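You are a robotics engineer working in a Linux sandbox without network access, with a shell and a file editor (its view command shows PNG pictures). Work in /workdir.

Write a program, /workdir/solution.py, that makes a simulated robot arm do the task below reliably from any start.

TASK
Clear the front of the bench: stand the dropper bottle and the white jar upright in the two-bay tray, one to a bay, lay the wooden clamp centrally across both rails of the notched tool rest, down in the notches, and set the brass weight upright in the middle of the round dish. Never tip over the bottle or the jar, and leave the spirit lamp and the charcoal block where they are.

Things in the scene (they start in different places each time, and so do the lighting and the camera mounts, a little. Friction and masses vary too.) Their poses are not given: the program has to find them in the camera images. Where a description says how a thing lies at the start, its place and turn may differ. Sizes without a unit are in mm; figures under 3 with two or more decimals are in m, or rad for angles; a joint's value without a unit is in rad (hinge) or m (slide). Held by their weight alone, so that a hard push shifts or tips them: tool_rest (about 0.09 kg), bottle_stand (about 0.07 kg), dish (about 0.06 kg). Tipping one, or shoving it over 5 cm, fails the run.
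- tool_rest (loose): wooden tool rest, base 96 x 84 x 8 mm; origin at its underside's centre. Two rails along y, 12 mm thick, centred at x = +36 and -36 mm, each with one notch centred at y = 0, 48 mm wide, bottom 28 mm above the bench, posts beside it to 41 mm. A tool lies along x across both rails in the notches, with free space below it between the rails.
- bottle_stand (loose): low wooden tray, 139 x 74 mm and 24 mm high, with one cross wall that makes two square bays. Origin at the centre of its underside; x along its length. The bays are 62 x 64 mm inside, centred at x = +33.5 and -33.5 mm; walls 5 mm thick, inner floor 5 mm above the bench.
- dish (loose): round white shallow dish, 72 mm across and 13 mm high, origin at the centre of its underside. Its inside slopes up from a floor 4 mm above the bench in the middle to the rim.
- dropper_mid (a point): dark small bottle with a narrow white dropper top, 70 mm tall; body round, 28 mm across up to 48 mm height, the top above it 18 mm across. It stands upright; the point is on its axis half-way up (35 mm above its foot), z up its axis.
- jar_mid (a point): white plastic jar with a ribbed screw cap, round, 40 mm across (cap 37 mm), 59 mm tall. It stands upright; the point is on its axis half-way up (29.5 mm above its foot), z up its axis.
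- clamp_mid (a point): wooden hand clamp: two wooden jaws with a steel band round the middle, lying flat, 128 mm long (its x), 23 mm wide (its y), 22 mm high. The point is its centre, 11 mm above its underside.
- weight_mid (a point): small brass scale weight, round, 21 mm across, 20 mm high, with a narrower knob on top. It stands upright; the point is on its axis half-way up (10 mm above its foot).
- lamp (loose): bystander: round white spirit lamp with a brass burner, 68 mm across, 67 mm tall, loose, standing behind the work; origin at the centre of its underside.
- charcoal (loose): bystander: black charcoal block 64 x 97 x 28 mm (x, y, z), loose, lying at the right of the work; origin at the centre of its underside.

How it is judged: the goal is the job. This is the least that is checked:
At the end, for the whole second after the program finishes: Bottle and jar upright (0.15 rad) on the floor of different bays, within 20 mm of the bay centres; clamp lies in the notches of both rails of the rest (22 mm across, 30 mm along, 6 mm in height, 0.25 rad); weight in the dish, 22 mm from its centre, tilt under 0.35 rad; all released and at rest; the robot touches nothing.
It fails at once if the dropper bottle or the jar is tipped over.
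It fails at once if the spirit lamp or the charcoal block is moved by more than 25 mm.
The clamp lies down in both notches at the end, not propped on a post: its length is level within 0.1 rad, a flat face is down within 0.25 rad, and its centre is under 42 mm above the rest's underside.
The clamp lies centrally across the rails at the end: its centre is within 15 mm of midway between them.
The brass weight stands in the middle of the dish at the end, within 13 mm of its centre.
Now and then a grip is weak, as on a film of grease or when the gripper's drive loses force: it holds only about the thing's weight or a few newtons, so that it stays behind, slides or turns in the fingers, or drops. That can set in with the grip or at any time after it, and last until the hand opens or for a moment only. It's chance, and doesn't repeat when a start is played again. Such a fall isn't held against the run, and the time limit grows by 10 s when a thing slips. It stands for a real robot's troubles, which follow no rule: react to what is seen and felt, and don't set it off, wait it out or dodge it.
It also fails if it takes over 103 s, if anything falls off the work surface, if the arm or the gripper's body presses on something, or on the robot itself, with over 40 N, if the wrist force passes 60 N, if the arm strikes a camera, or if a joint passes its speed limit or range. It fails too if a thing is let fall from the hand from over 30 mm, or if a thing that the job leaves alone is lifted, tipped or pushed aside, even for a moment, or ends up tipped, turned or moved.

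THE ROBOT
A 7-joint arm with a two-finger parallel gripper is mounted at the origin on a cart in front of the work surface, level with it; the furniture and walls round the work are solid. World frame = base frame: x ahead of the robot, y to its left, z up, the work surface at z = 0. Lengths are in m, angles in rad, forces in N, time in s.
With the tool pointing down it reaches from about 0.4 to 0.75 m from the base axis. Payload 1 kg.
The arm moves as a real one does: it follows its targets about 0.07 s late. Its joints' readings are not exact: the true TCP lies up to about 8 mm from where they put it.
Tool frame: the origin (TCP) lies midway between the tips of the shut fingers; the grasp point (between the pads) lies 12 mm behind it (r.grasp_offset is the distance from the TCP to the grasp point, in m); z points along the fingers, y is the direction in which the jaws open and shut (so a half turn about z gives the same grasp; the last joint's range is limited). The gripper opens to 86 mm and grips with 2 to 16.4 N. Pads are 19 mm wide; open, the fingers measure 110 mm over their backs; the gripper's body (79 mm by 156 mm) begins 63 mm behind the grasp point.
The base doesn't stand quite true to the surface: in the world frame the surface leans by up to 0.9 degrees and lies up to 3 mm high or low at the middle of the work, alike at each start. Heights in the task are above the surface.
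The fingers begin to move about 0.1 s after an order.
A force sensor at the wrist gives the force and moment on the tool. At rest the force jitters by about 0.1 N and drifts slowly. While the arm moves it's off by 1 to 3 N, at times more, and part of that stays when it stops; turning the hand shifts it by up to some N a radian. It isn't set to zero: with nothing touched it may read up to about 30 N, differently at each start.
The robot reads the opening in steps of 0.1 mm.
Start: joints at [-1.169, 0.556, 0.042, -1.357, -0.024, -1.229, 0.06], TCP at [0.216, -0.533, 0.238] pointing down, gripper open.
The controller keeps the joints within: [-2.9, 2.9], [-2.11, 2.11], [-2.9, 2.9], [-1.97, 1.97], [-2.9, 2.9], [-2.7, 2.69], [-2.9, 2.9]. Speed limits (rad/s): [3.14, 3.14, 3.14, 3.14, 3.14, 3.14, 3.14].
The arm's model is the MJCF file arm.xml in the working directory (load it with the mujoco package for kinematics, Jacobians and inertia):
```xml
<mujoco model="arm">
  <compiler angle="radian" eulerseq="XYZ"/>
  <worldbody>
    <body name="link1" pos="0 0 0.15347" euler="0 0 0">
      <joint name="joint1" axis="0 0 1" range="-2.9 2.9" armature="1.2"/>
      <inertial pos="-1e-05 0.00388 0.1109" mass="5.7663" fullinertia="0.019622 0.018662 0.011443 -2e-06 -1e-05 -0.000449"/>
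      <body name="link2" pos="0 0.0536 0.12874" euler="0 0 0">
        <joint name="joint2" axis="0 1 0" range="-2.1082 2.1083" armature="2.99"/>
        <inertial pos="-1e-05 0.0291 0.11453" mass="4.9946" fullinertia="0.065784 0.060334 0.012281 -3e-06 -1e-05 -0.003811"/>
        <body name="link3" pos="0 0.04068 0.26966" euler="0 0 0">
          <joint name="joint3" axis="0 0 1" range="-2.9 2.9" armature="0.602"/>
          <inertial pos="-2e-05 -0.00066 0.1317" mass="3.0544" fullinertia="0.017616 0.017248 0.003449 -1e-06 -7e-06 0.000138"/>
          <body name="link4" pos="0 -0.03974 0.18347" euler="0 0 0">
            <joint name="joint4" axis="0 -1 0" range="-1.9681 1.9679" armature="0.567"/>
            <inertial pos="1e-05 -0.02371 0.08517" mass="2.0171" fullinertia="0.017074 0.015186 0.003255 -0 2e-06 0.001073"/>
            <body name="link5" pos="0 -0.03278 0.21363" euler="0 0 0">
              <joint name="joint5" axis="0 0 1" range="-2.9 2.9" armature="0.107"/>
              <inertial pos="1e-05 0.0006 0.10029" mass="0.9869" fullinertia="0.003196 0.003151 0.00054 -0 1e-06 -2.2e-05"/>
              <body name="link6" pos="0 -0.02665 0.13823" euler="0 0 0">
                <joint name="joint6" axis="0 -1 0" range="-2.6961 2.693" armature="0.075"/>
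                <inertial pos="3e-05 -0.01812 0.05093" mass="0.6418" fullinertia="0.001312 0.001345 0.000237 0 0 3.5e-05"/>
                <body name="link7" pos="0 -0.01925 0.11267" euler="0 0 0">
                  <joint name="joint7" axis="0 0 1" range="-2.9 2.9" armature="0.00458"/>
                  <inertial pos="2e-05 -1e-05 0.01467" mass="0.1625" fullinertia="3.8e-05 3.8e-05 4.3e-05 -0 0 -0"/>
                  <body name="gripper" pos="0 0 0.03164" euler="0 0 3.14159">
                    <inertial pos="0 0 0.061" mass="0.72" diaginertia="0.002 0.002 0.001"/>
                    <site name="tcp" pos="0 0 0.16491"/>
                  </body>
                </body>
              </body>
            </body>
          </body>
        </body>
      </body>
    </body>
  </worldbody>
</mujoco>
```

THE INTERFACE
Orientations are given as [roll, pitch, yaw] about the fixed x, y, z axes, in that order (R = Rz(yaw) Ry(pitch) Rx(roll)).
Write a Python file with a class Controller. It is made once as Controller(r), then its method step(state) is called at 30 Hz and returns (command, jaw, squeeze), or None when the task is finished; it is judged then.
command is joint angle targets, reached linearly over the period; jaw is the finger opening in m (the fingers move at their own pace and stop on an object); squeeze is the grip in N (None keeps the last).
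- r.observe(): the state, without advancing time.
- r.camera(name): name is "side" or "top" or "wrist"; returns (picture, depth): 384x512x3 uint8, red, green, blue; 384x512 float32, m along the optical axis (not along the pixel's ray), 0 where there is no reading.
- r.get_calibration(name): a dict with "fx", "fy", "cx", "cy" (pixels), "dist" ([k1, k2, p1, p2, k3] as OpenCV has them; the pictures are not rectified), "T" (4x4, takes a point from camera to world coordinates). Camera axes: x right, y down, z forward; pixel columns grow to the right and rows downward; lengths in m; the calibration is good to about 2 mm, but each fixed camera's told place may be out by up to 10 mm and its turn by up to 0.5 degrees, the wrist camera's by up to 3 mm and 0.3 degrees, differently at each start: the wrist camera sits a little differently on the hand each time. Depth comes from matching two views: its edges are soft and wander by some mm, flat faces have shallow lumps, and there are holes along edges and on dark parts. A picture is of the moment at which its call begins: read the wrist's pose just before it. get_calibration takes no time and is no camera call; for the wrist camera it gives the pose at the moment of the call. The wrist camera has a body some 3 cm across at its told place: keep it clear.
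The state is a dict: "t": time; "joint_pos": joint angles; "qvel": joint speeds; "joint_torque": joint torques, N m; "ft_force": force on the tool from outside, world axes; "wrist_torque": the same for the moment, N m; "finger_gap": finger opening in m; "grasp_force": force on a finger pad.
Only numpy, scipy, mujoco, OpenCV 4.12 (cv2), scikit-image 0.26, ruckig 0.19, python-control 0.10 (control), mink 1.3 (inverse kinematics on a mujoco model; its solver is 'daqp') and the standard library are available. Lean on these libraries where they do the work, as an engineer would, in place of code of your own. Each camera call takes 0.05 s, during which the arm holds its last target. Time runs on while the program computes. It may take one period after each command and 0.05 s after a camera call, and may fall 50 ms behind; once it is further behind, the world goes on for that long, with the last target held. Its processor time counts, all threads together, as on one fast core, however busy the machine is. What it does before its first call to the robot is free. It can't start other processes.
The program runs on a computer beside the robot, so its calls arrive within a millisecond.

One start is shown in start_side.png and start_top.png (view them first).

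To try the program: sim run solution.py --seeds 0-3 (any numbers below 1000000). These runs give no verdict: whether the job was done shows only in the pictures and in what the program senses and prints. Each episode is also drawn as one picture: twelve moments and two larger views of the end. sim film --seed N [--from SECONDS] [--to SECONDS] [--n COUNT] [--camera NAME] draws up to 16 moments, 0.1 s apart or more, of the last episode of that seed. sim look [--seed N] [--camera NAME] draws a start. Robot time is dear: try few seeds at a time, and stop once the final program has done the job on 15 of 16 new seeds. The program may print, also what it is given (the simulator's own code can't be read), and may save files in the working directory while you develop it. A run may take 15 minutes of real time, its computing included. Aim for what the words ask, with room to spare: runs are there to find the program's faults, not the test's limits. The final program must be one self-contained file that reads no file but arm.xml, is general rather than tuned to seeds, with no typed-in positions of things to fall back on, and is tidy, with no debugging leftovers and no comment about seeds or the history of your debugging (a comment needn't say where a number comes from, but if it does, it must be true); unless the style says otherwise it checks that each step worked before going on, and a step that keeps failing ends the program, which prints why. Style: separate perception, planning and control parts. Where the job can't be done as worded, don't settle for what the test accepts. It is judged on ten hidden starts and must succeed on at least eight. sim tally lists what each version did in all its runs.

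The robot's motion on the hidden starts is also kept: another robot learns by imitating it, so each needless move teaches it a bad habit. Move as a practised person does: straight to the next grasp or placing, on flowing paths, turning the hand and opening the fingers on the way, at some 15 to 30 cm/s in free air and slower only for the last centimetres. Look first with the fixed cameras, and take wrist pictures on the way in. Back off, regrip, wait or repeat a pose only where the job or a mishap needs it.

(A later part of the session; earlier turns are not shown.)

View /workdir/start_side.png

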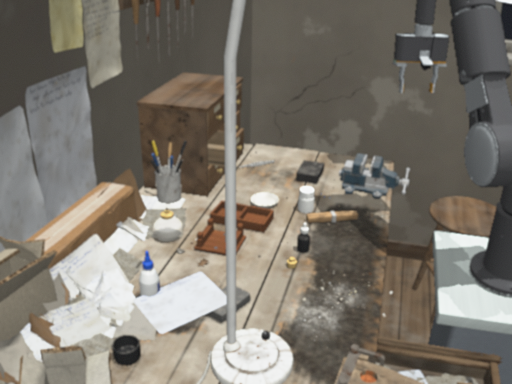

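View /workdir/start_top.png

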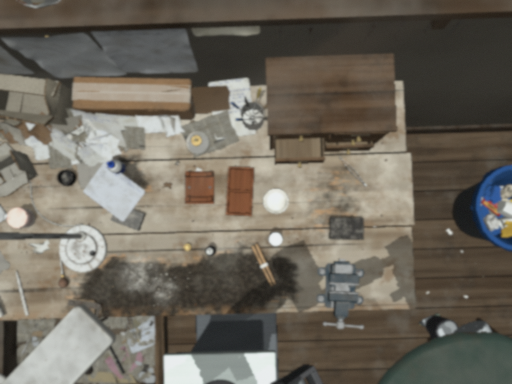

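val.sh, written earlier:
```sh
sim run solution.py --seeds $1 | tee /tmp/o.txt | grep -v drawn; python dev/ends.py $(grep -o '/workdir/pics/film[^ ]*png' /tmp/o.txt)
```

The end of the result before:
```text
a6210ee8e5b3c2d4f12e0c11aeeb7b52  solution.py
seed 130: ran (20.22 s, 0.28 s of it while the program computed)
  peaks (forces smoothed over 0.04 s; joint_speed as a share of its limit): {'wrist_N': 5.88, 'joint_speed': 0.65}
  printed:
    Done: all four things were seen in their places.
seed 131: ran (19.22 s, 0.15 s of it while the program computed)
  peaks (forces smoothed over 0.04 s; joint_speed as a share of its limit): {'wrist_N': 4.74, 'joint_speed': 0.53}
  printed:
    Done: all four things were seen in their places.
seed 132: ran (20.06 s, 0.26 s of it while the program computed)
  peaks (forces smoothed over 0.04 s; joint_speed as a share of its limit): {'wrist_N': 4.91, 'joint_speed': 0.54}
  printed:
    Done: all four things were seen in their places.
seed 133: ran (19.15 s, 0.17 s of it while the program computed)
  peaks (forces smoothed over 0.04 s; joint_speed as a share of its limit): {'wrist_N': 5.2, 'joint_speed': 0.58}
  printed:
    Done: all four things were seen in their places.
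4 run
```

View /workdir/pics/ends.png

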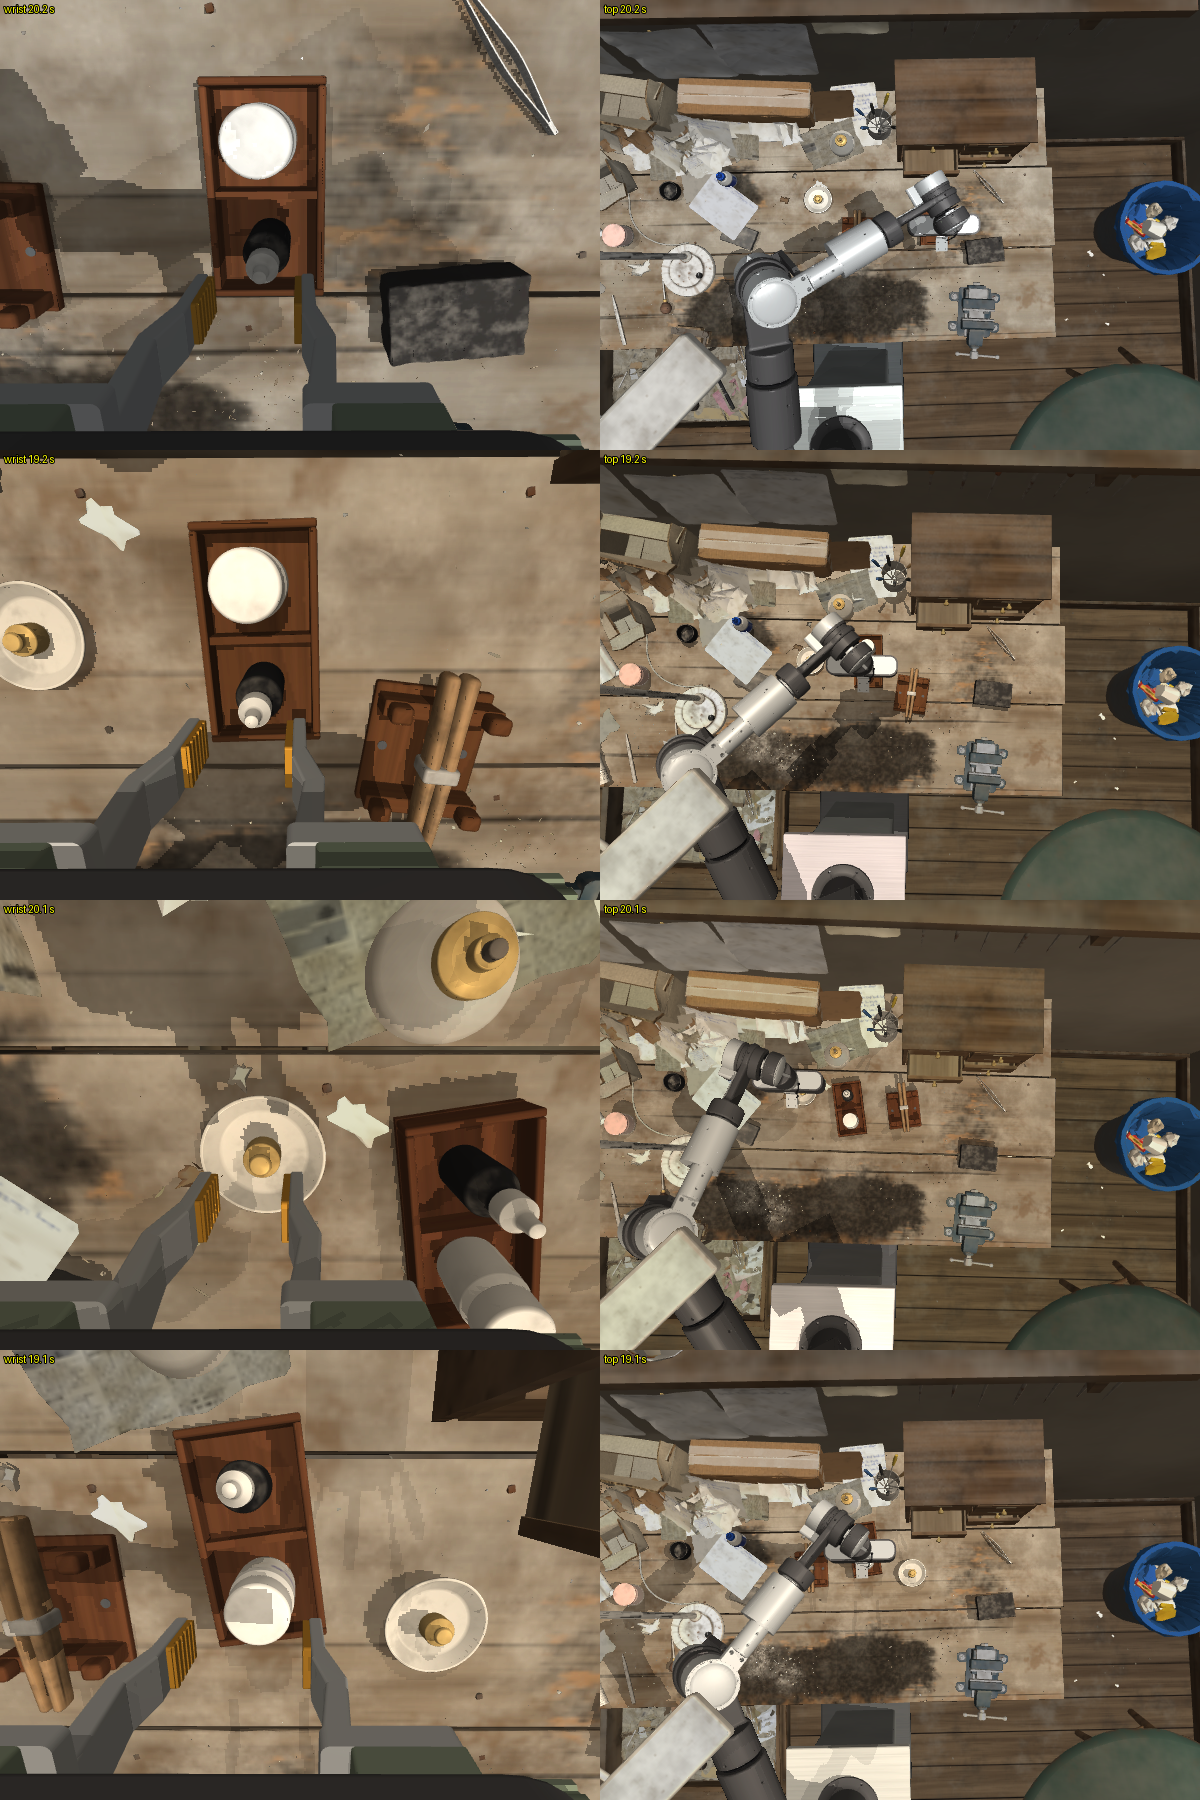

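```bash
cd /workdir && sim film --seed 130 --from 12 --to 19 --n 8 --camera wrist; cp $(ls -t pics/part_*_130.png | head -1) pics/a.png; sh dev/val.sh 134-137
```

View /workdir/pics/a.png

View /workdir/pics/ends.png

```text
picture: /workdir/pics/part_5_130.png
seed 134: ran (18.41 s, 0.26 s of it while the program computed)
  peaks (forces smoothed over 0.04 s; joint_speed as a share of its limit): {'wrist_N': 4.56, 'joint_speed': 0.55}
  printed:
    Done: all four things were seen in their places.
seed 135: ran (18.86 s, 0.23 s of it while the program computed)
  peaks (forces smoothed over 0.04 s; joint_speed as a share of its limit): {'wrist_N': 3.95, 'joint_speed': 0.57}
  printed:
    Done: all four things were seen in their places.
seed 136: ran (20.83 s, 0.4 s of it while the program computed)
  peaks (forces smoothed over 0.04 s; joint_speed as a share of its limit): {'wrist_N': 4.2, 'joint_speed': 0.56}
  printed:
    Done: all four things were seen in their places.
seed 137: ran (19.57 s, 0.14 s of it while the program computed)
  peaks (forces smoothed over 0.04 s; joint_speed as a share of its limit): {'wrist_N': 4.08, 'joint_speed': 0.55}
  printed:
    6.9 s: the grip on the clamp has gone weak
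    Done: all four things were seen in their places.
4 run
```

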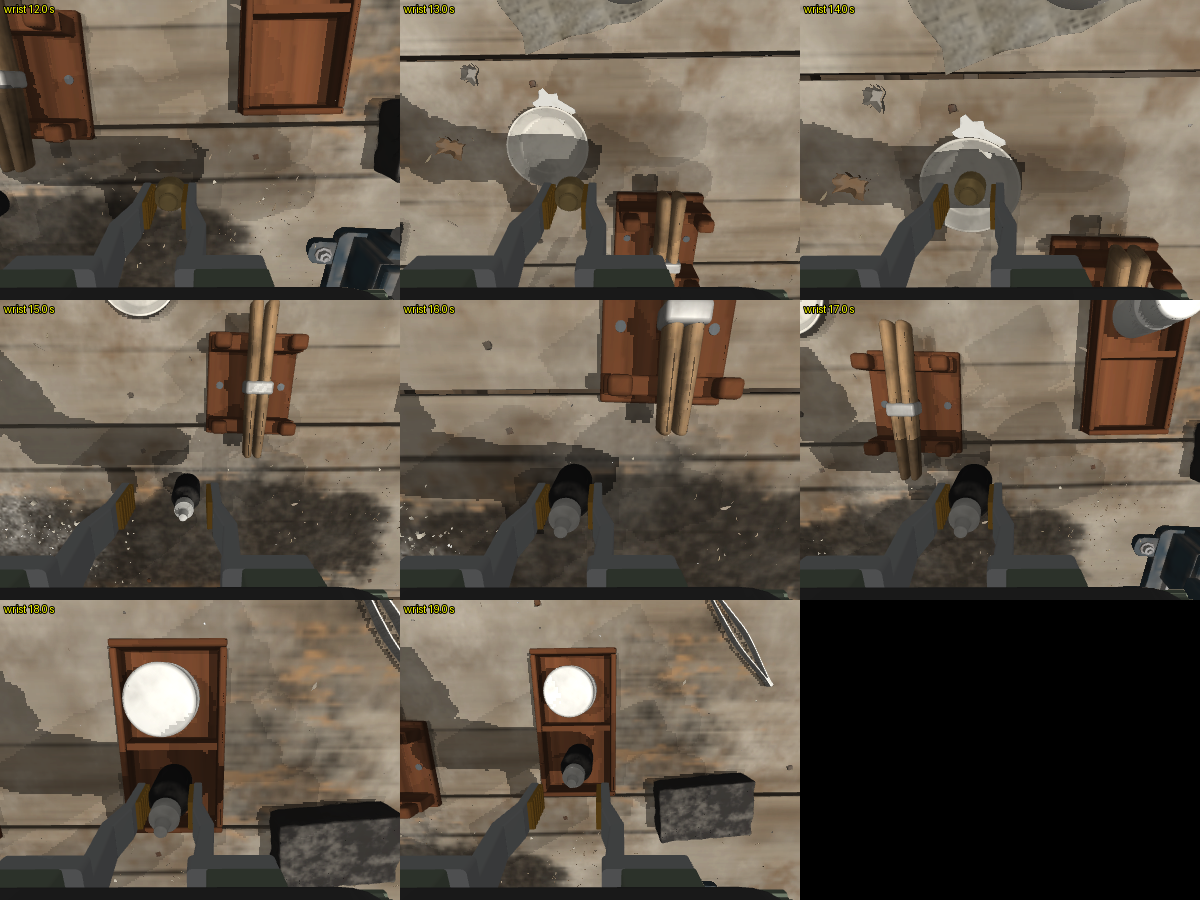

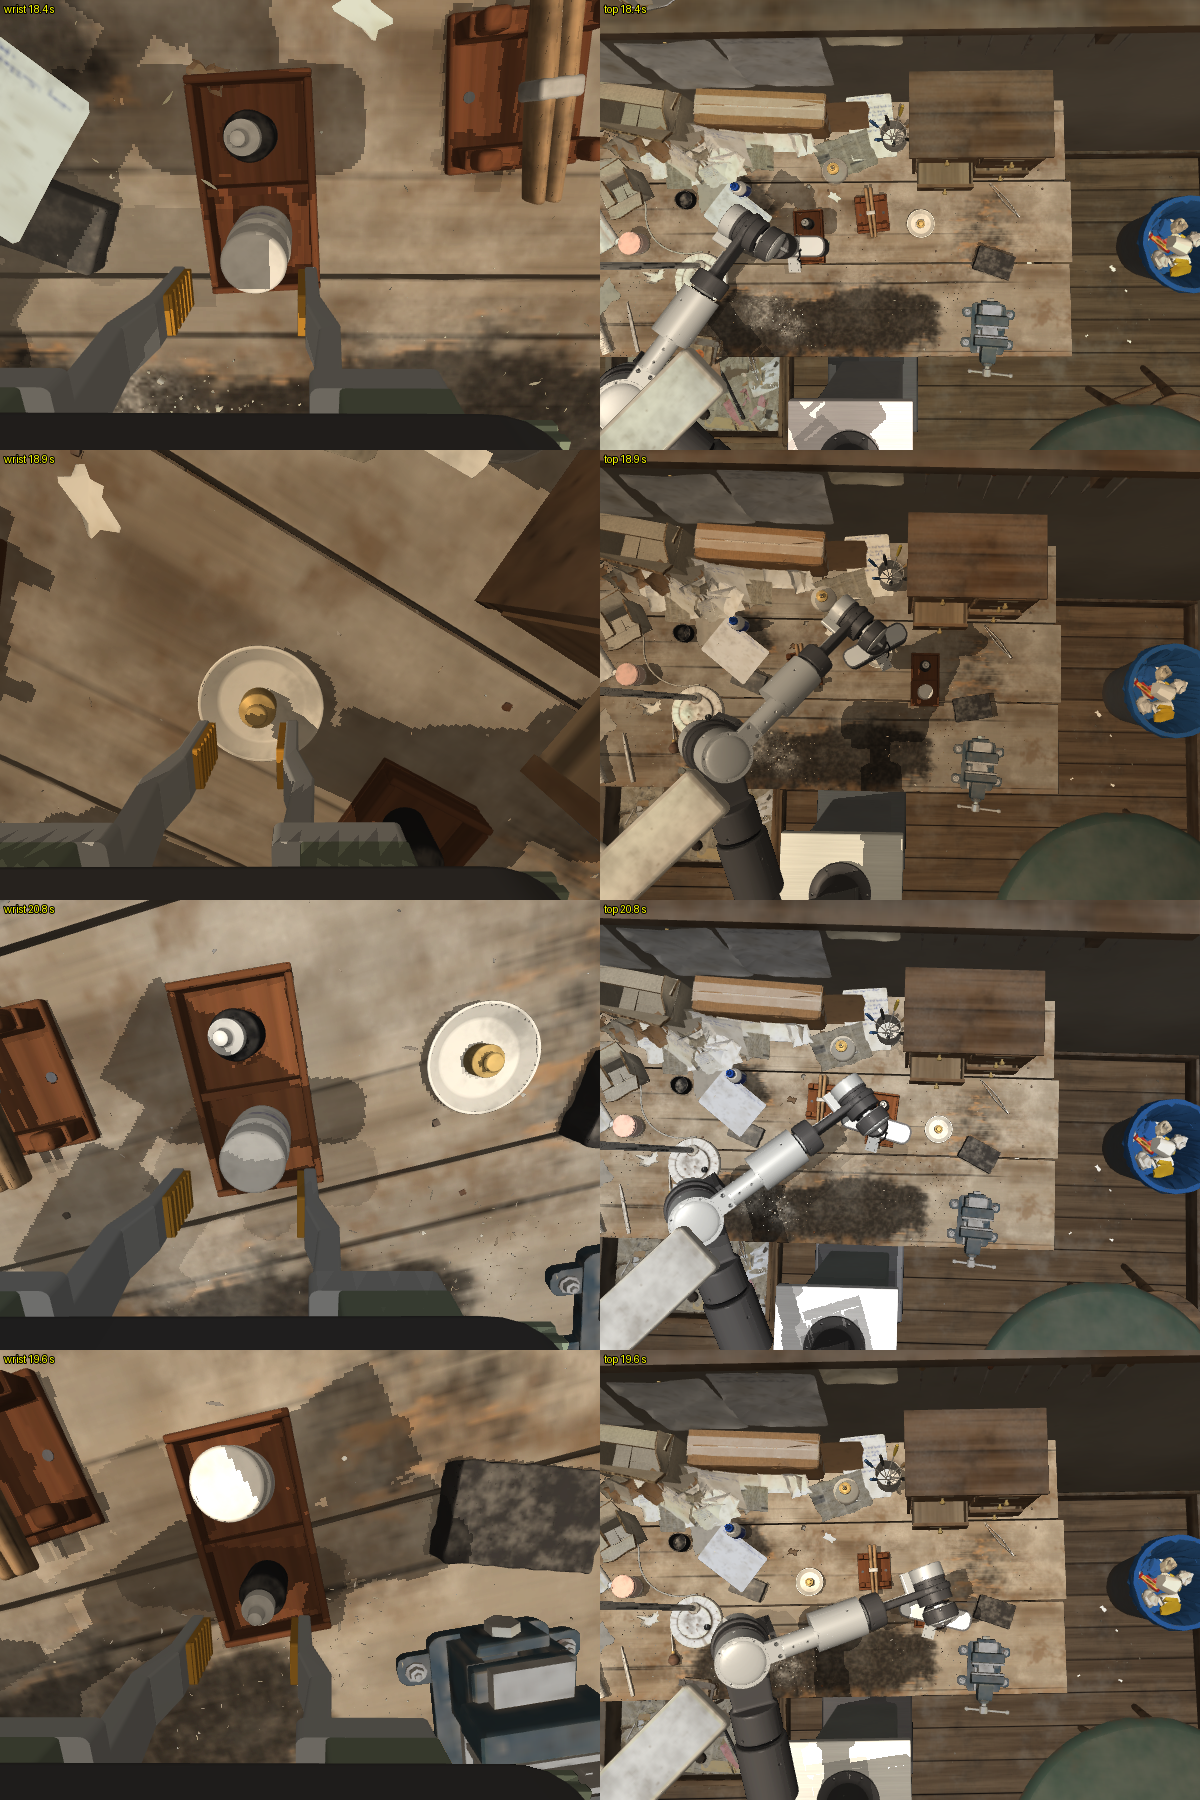

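```bash
cd /workdir && sh dev/val.sh 138-141
```

View /workdir/pics/ends.png

```text
seed 138: ran (20.15 s, 0.25 s of it while the program computed)
  peaks (forces smoothed over 0.04 s; joint_speed as a share of its limit): {'wrist_N': 3.68, 'joint_speed': 0.54}
  printed:
    Done: all four things were seen in their places.
seed 139: ran (19.47 s, 0.24 s of it while the program computed)
  peaks (forces smoothed over 0.04 s; joint_speed as a share of its limit): {'wrist_N': 3.31, 'joint_speed': 0.54}
  printed:
    Done: all four things were seen in their places.
seed 140: ran (20.72 s, 0.42 s of it while the program computed)
  peaks (forces smoothed over 0.04 s; joint_speed as a share of its limit): {'wrist_N': 5.57, 'joint_speed': 0.56}
  printed:
    Done: all four things were seen in their places.
seed 141: ran (22.03 s, 0.17 s of it while the program computed)
  peaks (forces smoothed over 0.04 s; joint_speed as a share of its limit): {'wrist_N': 3.59, 'joint_speed': 0.55}
  printed:
    7.9 s: the grip on the clamp has gone weak
    Done: all four things were seen in their places.
4 run
```

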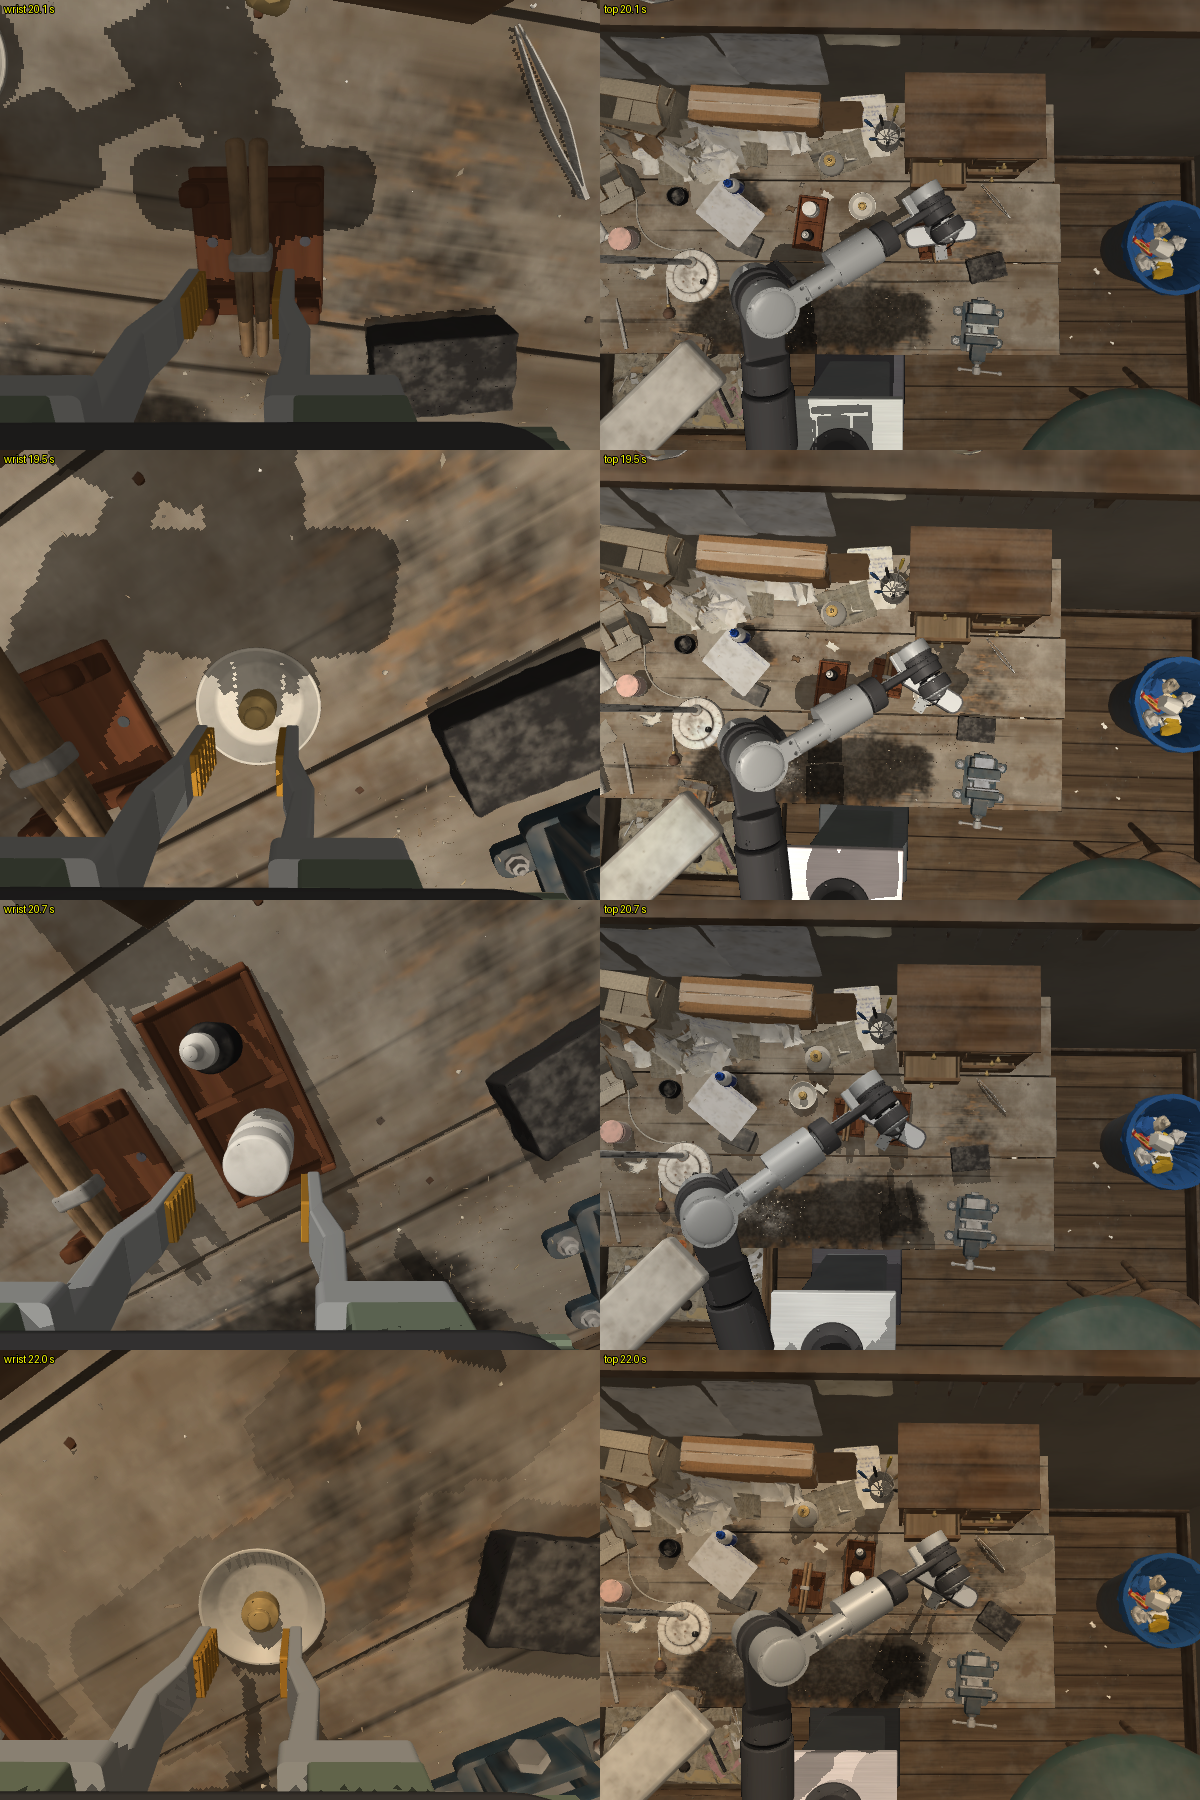

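```bash
cd /workdir && sim film --seed 137 --from 6.4 --to 8.6 --n 12 --camera wrist; sim film --seed 141 --from 7.4 --to 10.7 --n 12 --camera wrist; python -c "
import cv2,glob,numpy as np
cv2.imwrite('pics/a.png',np.vstack([cv2.imread(glob.glob('pics/part_*_%d.png'%s)[0]) for s in(137,141)]))"; sh dev/val.sh 142-145
```

View /workdir/pics/a.png

View /workdir/pics/ends.png

```text
picture: /workdir/pics/part_6_137.png
picture: /workdir/pics/part_7_141.png
seed 142: ran (23.74 s, 0.47 s of it while the program computed)
  peaks (forces smoothed over 0.04 s; joint_speed as a share of its limit): {'wrist_N': 4.53, 'joint_speed': 0.57}
  printed:
    Done: all four things were seen in their places.
seed 143: ran (19.79 s, 0.16 s of it while the program computed)
  peaks (forces smoothed over 0.04 s; joint_speed as a share of its limit): {'wrist_N': 6.11, 'joint_speed': 0.52}
  printed:
    4.5 s: the grip on the weight has gone weak
    Done: all four things were seen in their places.
seed 144: ran (20.37 s, 0.3 s of it while the program computed)
  peaks (forces smoothed over 0.04 s; joint_speed as a share of its limit): {'wrist_N': 3.76, 'joint_speed': 0.58}
  printed:
    Done: all four things were seen in their places.
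seed 145: ran (20.29 s, 0.39 s of it while the program computed)
  peaks (forces smoothed over 0.04 s; joint_speed as a share of its limit): {'wrist_N': 4.22, 'joint_speed': 0.59}
  printed:
    Done: all four things were seen in their places.
4 run
```

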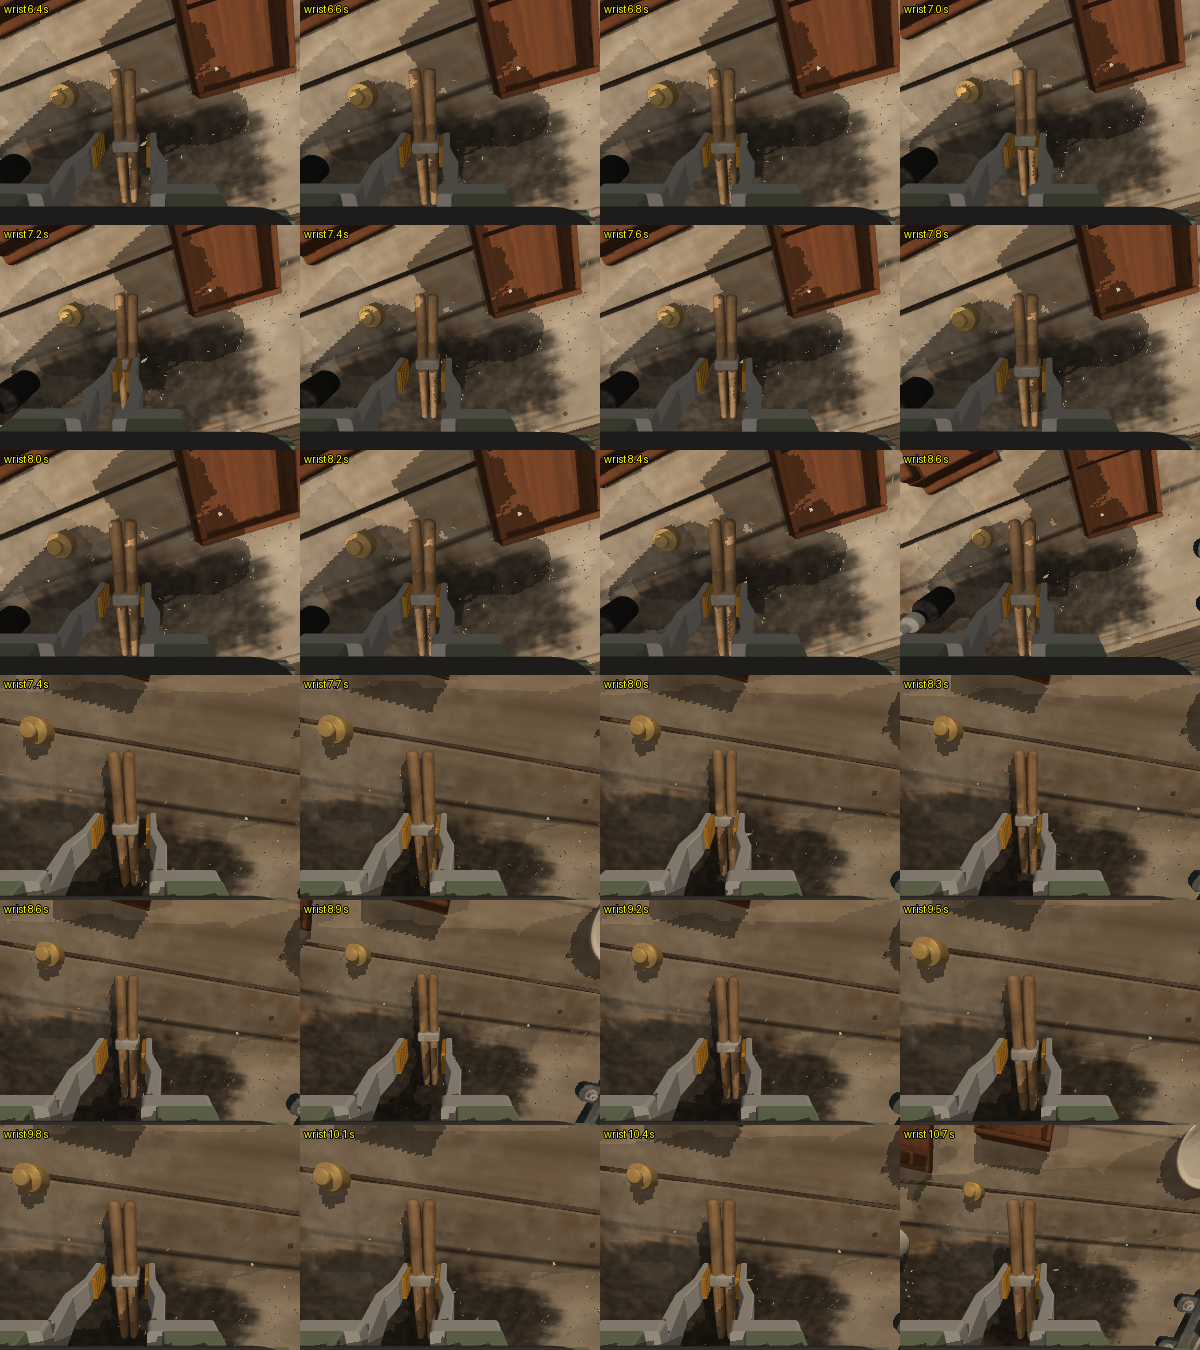

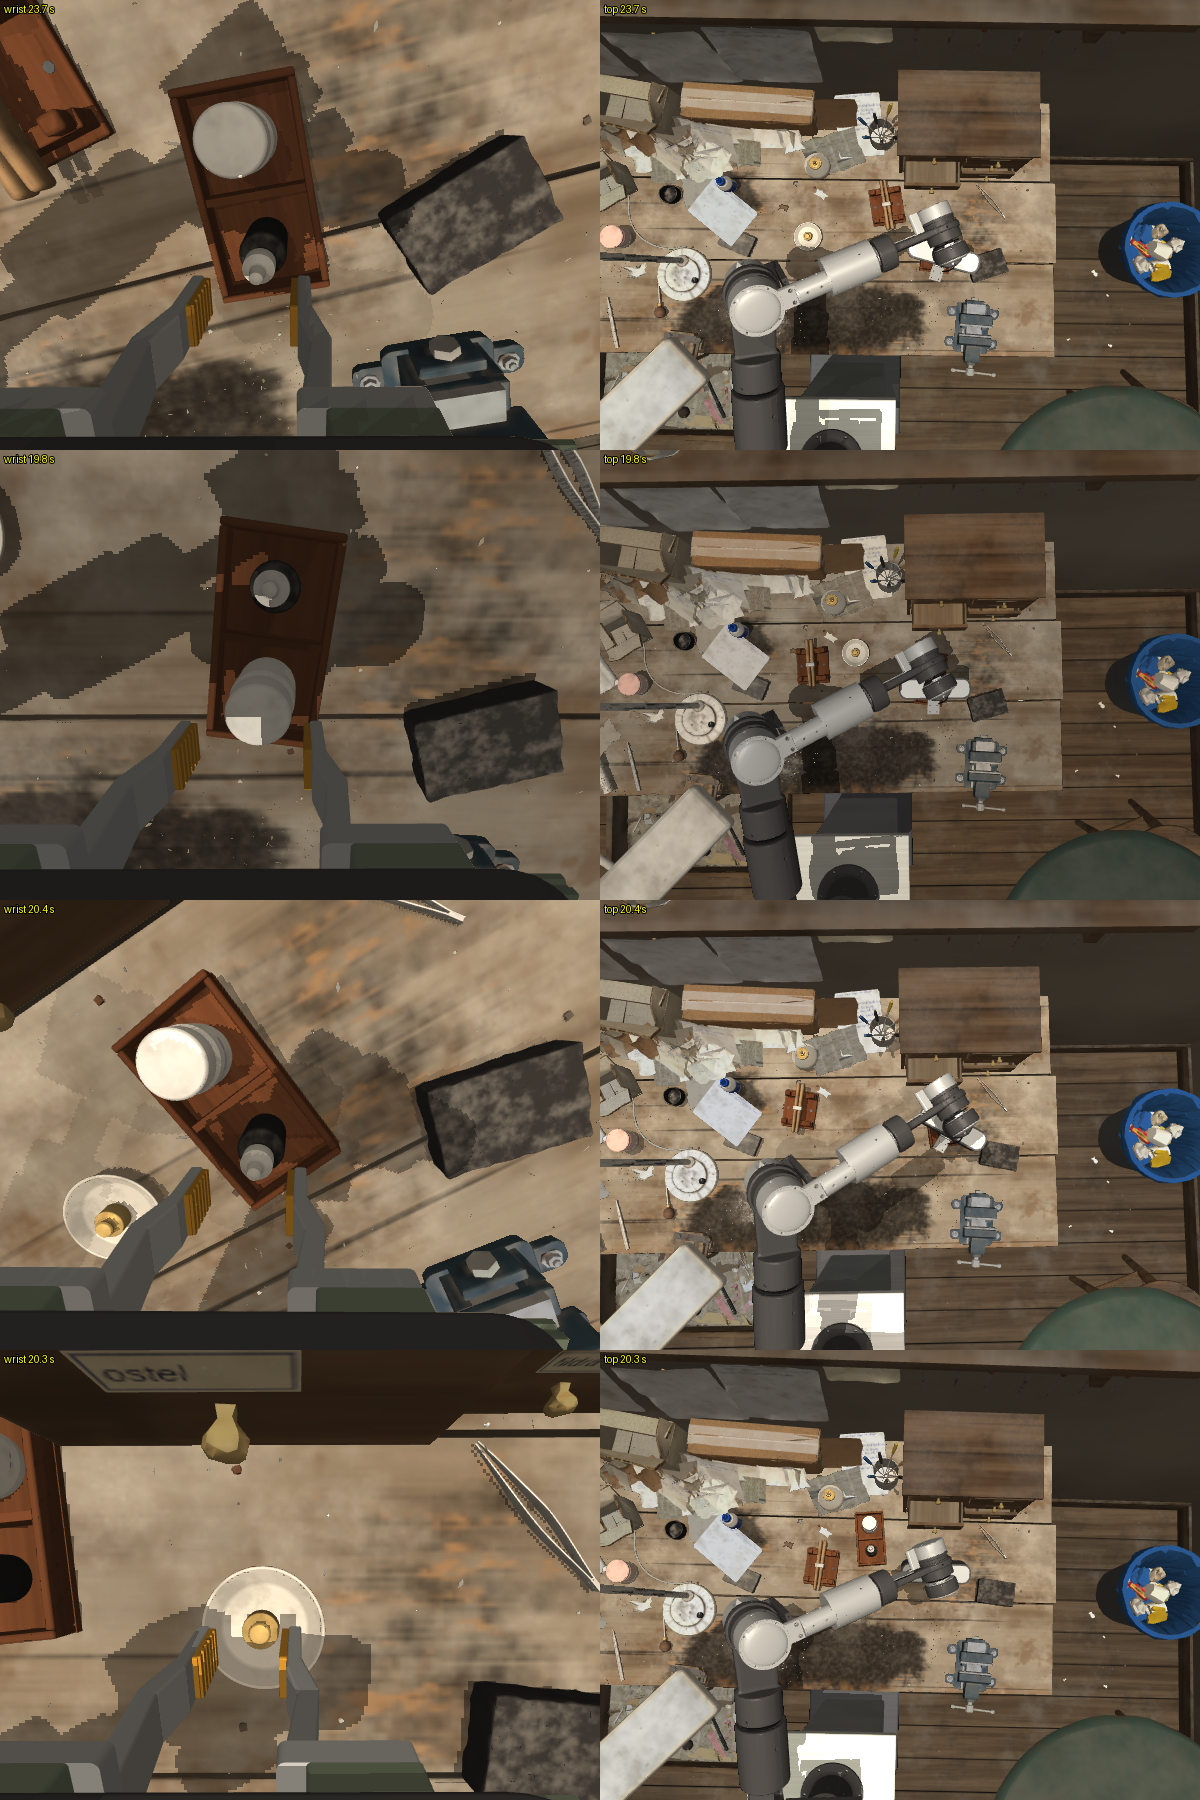

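```bash
cd /workdir && sim film --seed 143 --from 4.2 --to 5.6 --n 8 --camera wrist; sim film --seed 142 --from 3 --to 22 --n 12 --camera top; for s in 135 136 139; do sim film --seed $s --from 13.5 --to 17.5 --n 4 --camera top; done; python -c "
import cv2,glob,numpy as np
f=lambda s:cv2.imread(glob.glob('pics/part_*_%d.png'%s)[0])
w=lambda i:cv2.resize(i,(1200,i.shape[0]*1200//i.shape[1]))
cv2.imwrite('pics/a.png',np.vstack([w(f(s)) for s in(143,142)]));cv2.imwrite('pics/b.png',np.vstack([w(f(s)) for s in(135,136,139)]))"; sim tally | tail -30; md5sum solution.py; grep -n -i "seed\|debug\|dbg\|open(\|print(" solution.py; wc -l solution.py
```

View /workdir/pics/a.png

View /workdir/pics/b.png

```text
picture: /workdir/pics/part_8_143.png
picture: /workdir/pics/part_9_142.png
picture: /workdir/pics/part_10_135.png
picture: /workdir/pics/part_11_136.png
picture: /workdir/pics/part_12_139.png
versions 1-9: 39 runs
version 10, dev/inj_d3.py: 1 runs, on seeds 10; peak wrist force 4 N, highest fall 35 mm, largest shift of a thing to be left alone 0 mm
version 11, dev/inj_stay.py: 1 runs, on seeds 7; peak wrist force 5 N, highest fall 0 mm, largest shift of a thing to be left alone 0 mm
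version 12, dev/inj_d3.py: 1 runs, on seeds 0; peak wrist force 4 N, highest fall 41 mm, largest shift of a thing to be left alone 0 mm
version 13, dev/inj_d1.py: 1 runs, on seeds 10; peak wrist force 6 N, highest fall 31 mm, largest shift of a thing to be left alone 0 mm
version 14, dev/inj_d2.py: 1 runs, on seeds 6; peak wrist force 6 N, highest fall 33 mm, largest shift of a thing to be left alone 0 mm
version 15, dev/logged.py: 3 runs, on seeds 3,6,19; peak wrist force 5 N, highest fall 0 mm, largest shift of a thing to be left alone 0 mm
version 16, solution.py: 12 runs, on seeds 100-111; peak wrist force 61 N, highest fall 1 mm, largest shift of a thing to be left alone 0 mm
version 17, dev/cut.py: 1 runs, on seeds 110; peak wrist force 61 N, highest fall 0 mm, largest shift of a thing to be left alone 0 mm
version 18, dev/cut.py: 1 runs, on seeds 109; peak wrist force 3 N, highest fall 0 mm, largest shift of a thing to be left alone 0 mm
version 19, dev/logged.py: 2 runs, on seeds 109-110; peak wrist force 6 N, highest fall 0 mm, largest shift of a thing to be left alone 0 mm
version 20, solution.py: 4 runs, on seeds 120-123; peak wrist force 5 N, highest fall 0 mm, largest shift of a thing to be left alone 0 mm
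version 21, solution.py as it stands: 16 runs, on seeds 130-145; peak wrist force 6 N, highest fall 0 mm, largest shift of a thing to be left alone 0 mm
a6210ee8e5b3c2d4f12e0c11aeeb7b52  solution.py
1162:            print("Done: all four things were seen in their places.")
1164:            print(f"Stopped: {reason}.")
1283:        yield from self.open(max(self.planner.opening(name, releasing=True), self.state["finger_gap"] + 9 * MM))
1285:    def open(self, width):
1307:            print(f"{self.state['t']:.1f} s: {mishap}")
1366:        yield from self.open(max(self.jaw, self.planner.opening(name, releasing=True)))
1483 solution.py
```

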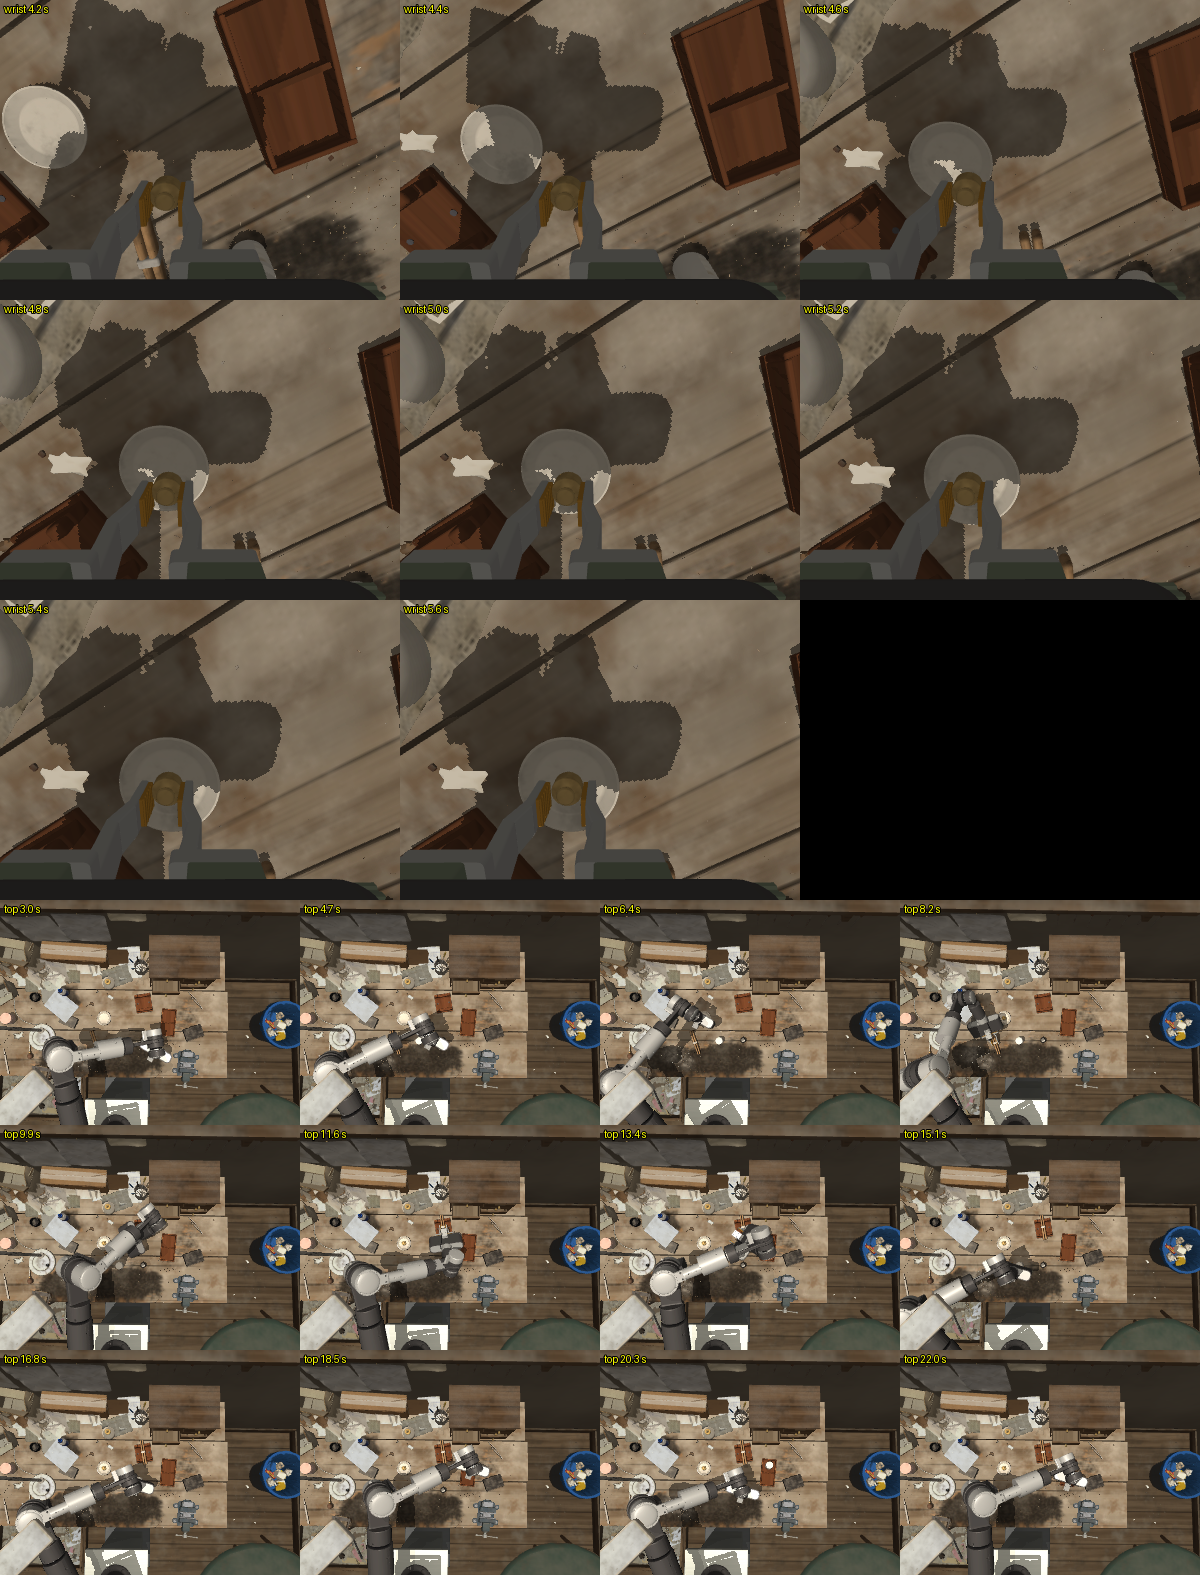

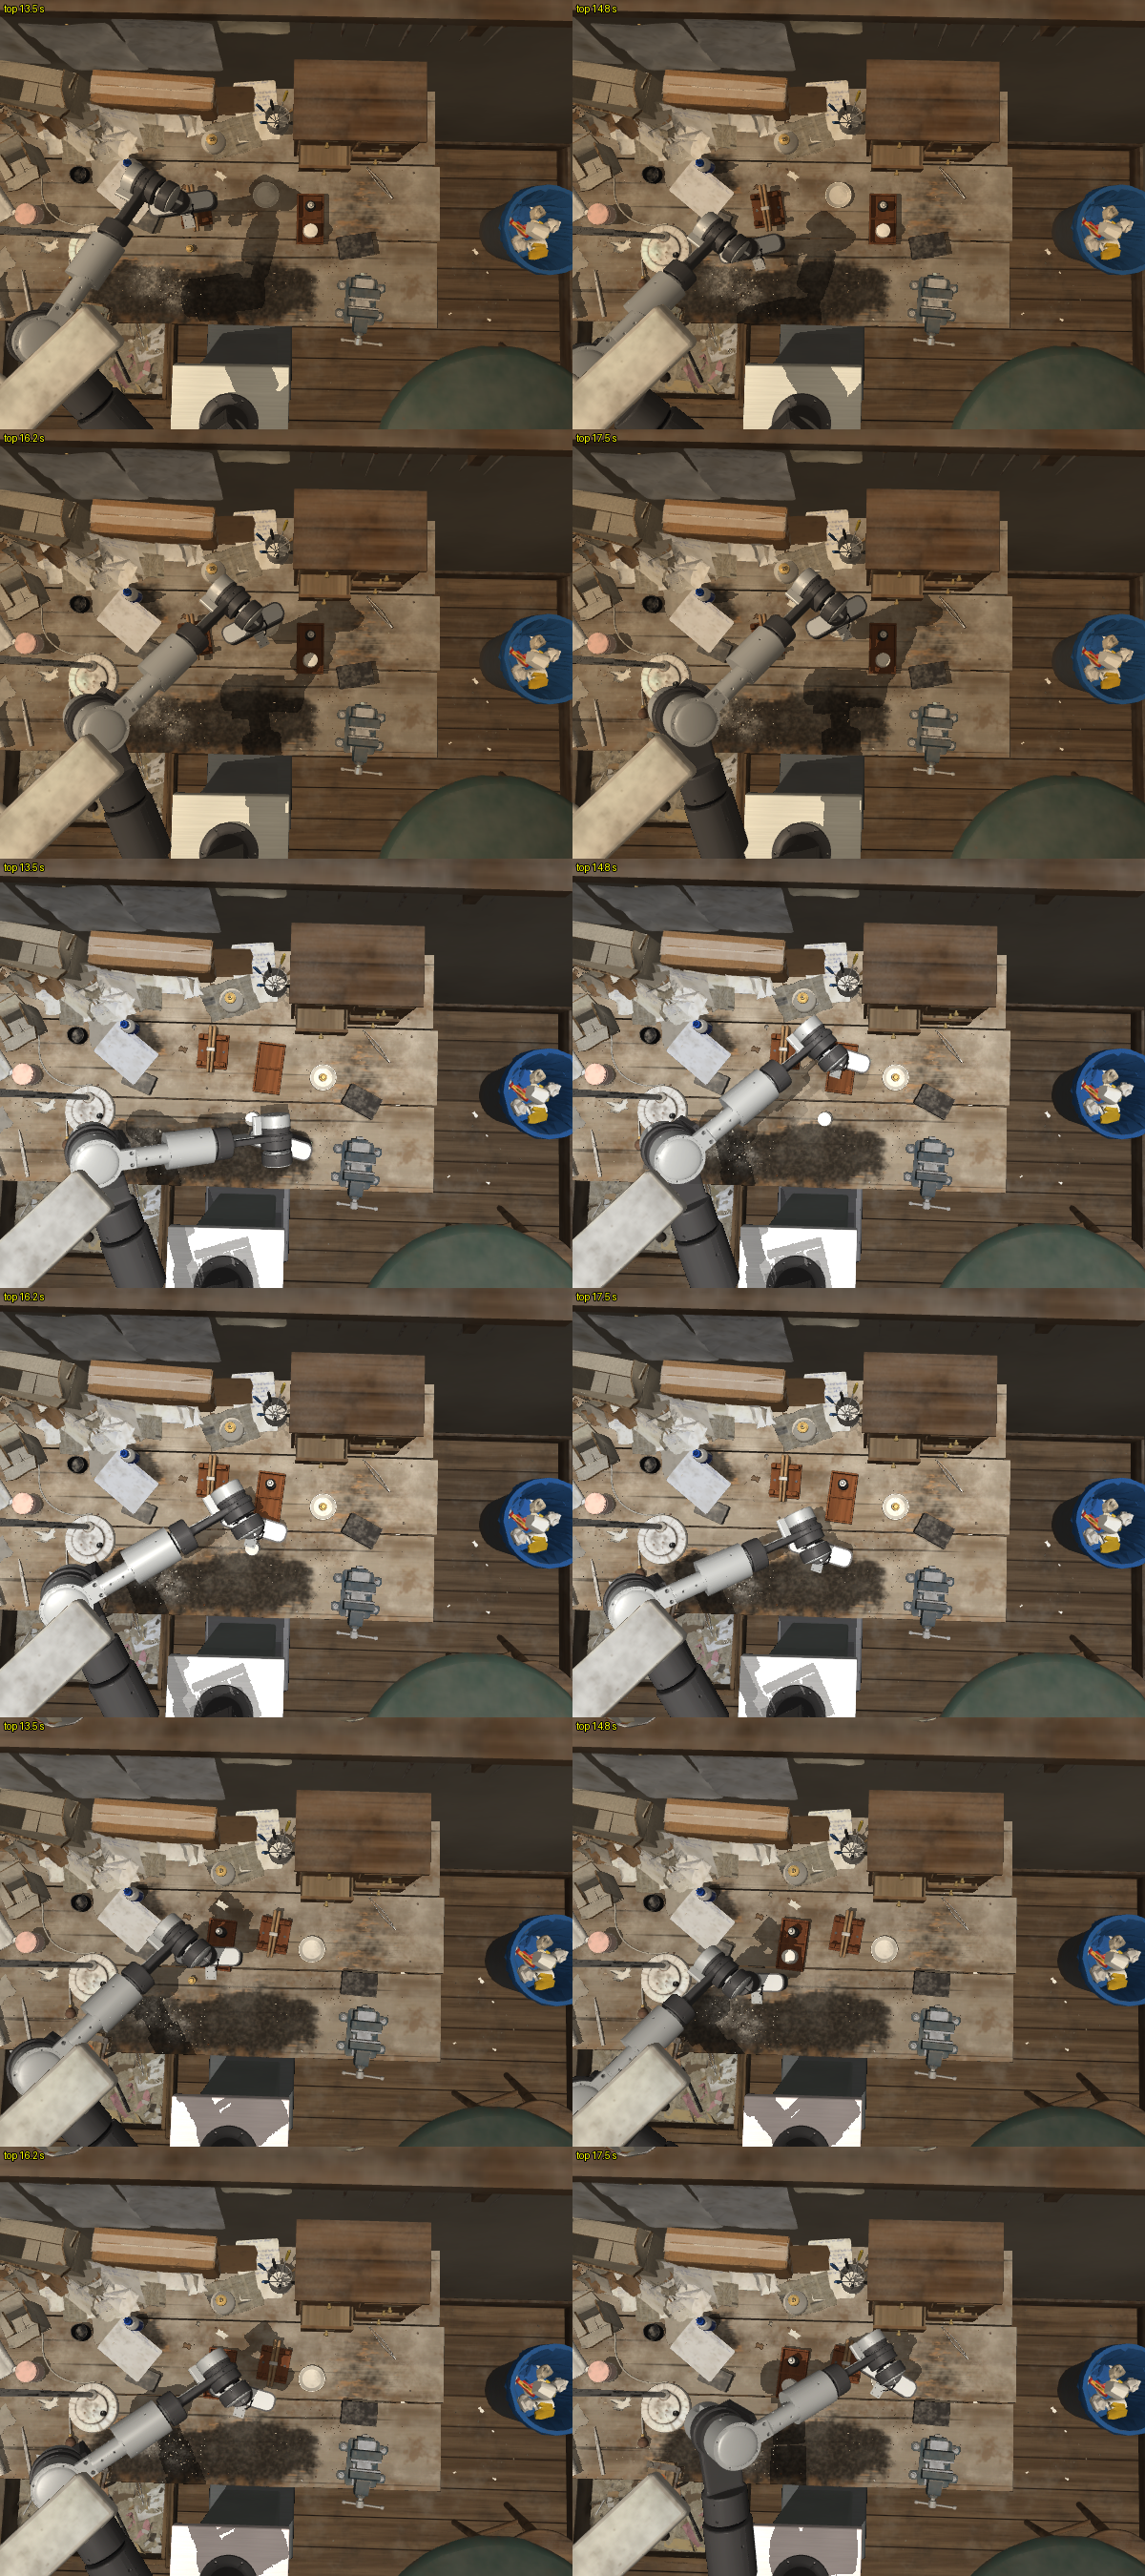

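```bash
cd /workdir && grep -c "^class Controller" solution.py; grep -n "^import\|^from" solution.py; md5sum solution.py
```

```text
1
11:import itertools
12:from collections import Counter, deque
13:from dataclasses import dataclass
15:import cv2
16:import mink
17:import mujoco
18:import numpy as np
19:import ruckig
20:from scipy import fft, ndimage
21:from scipy.optimize import least_squares
a6210ee8e5b3c2d4f12e0c11aeeb7b52  solution.py
```

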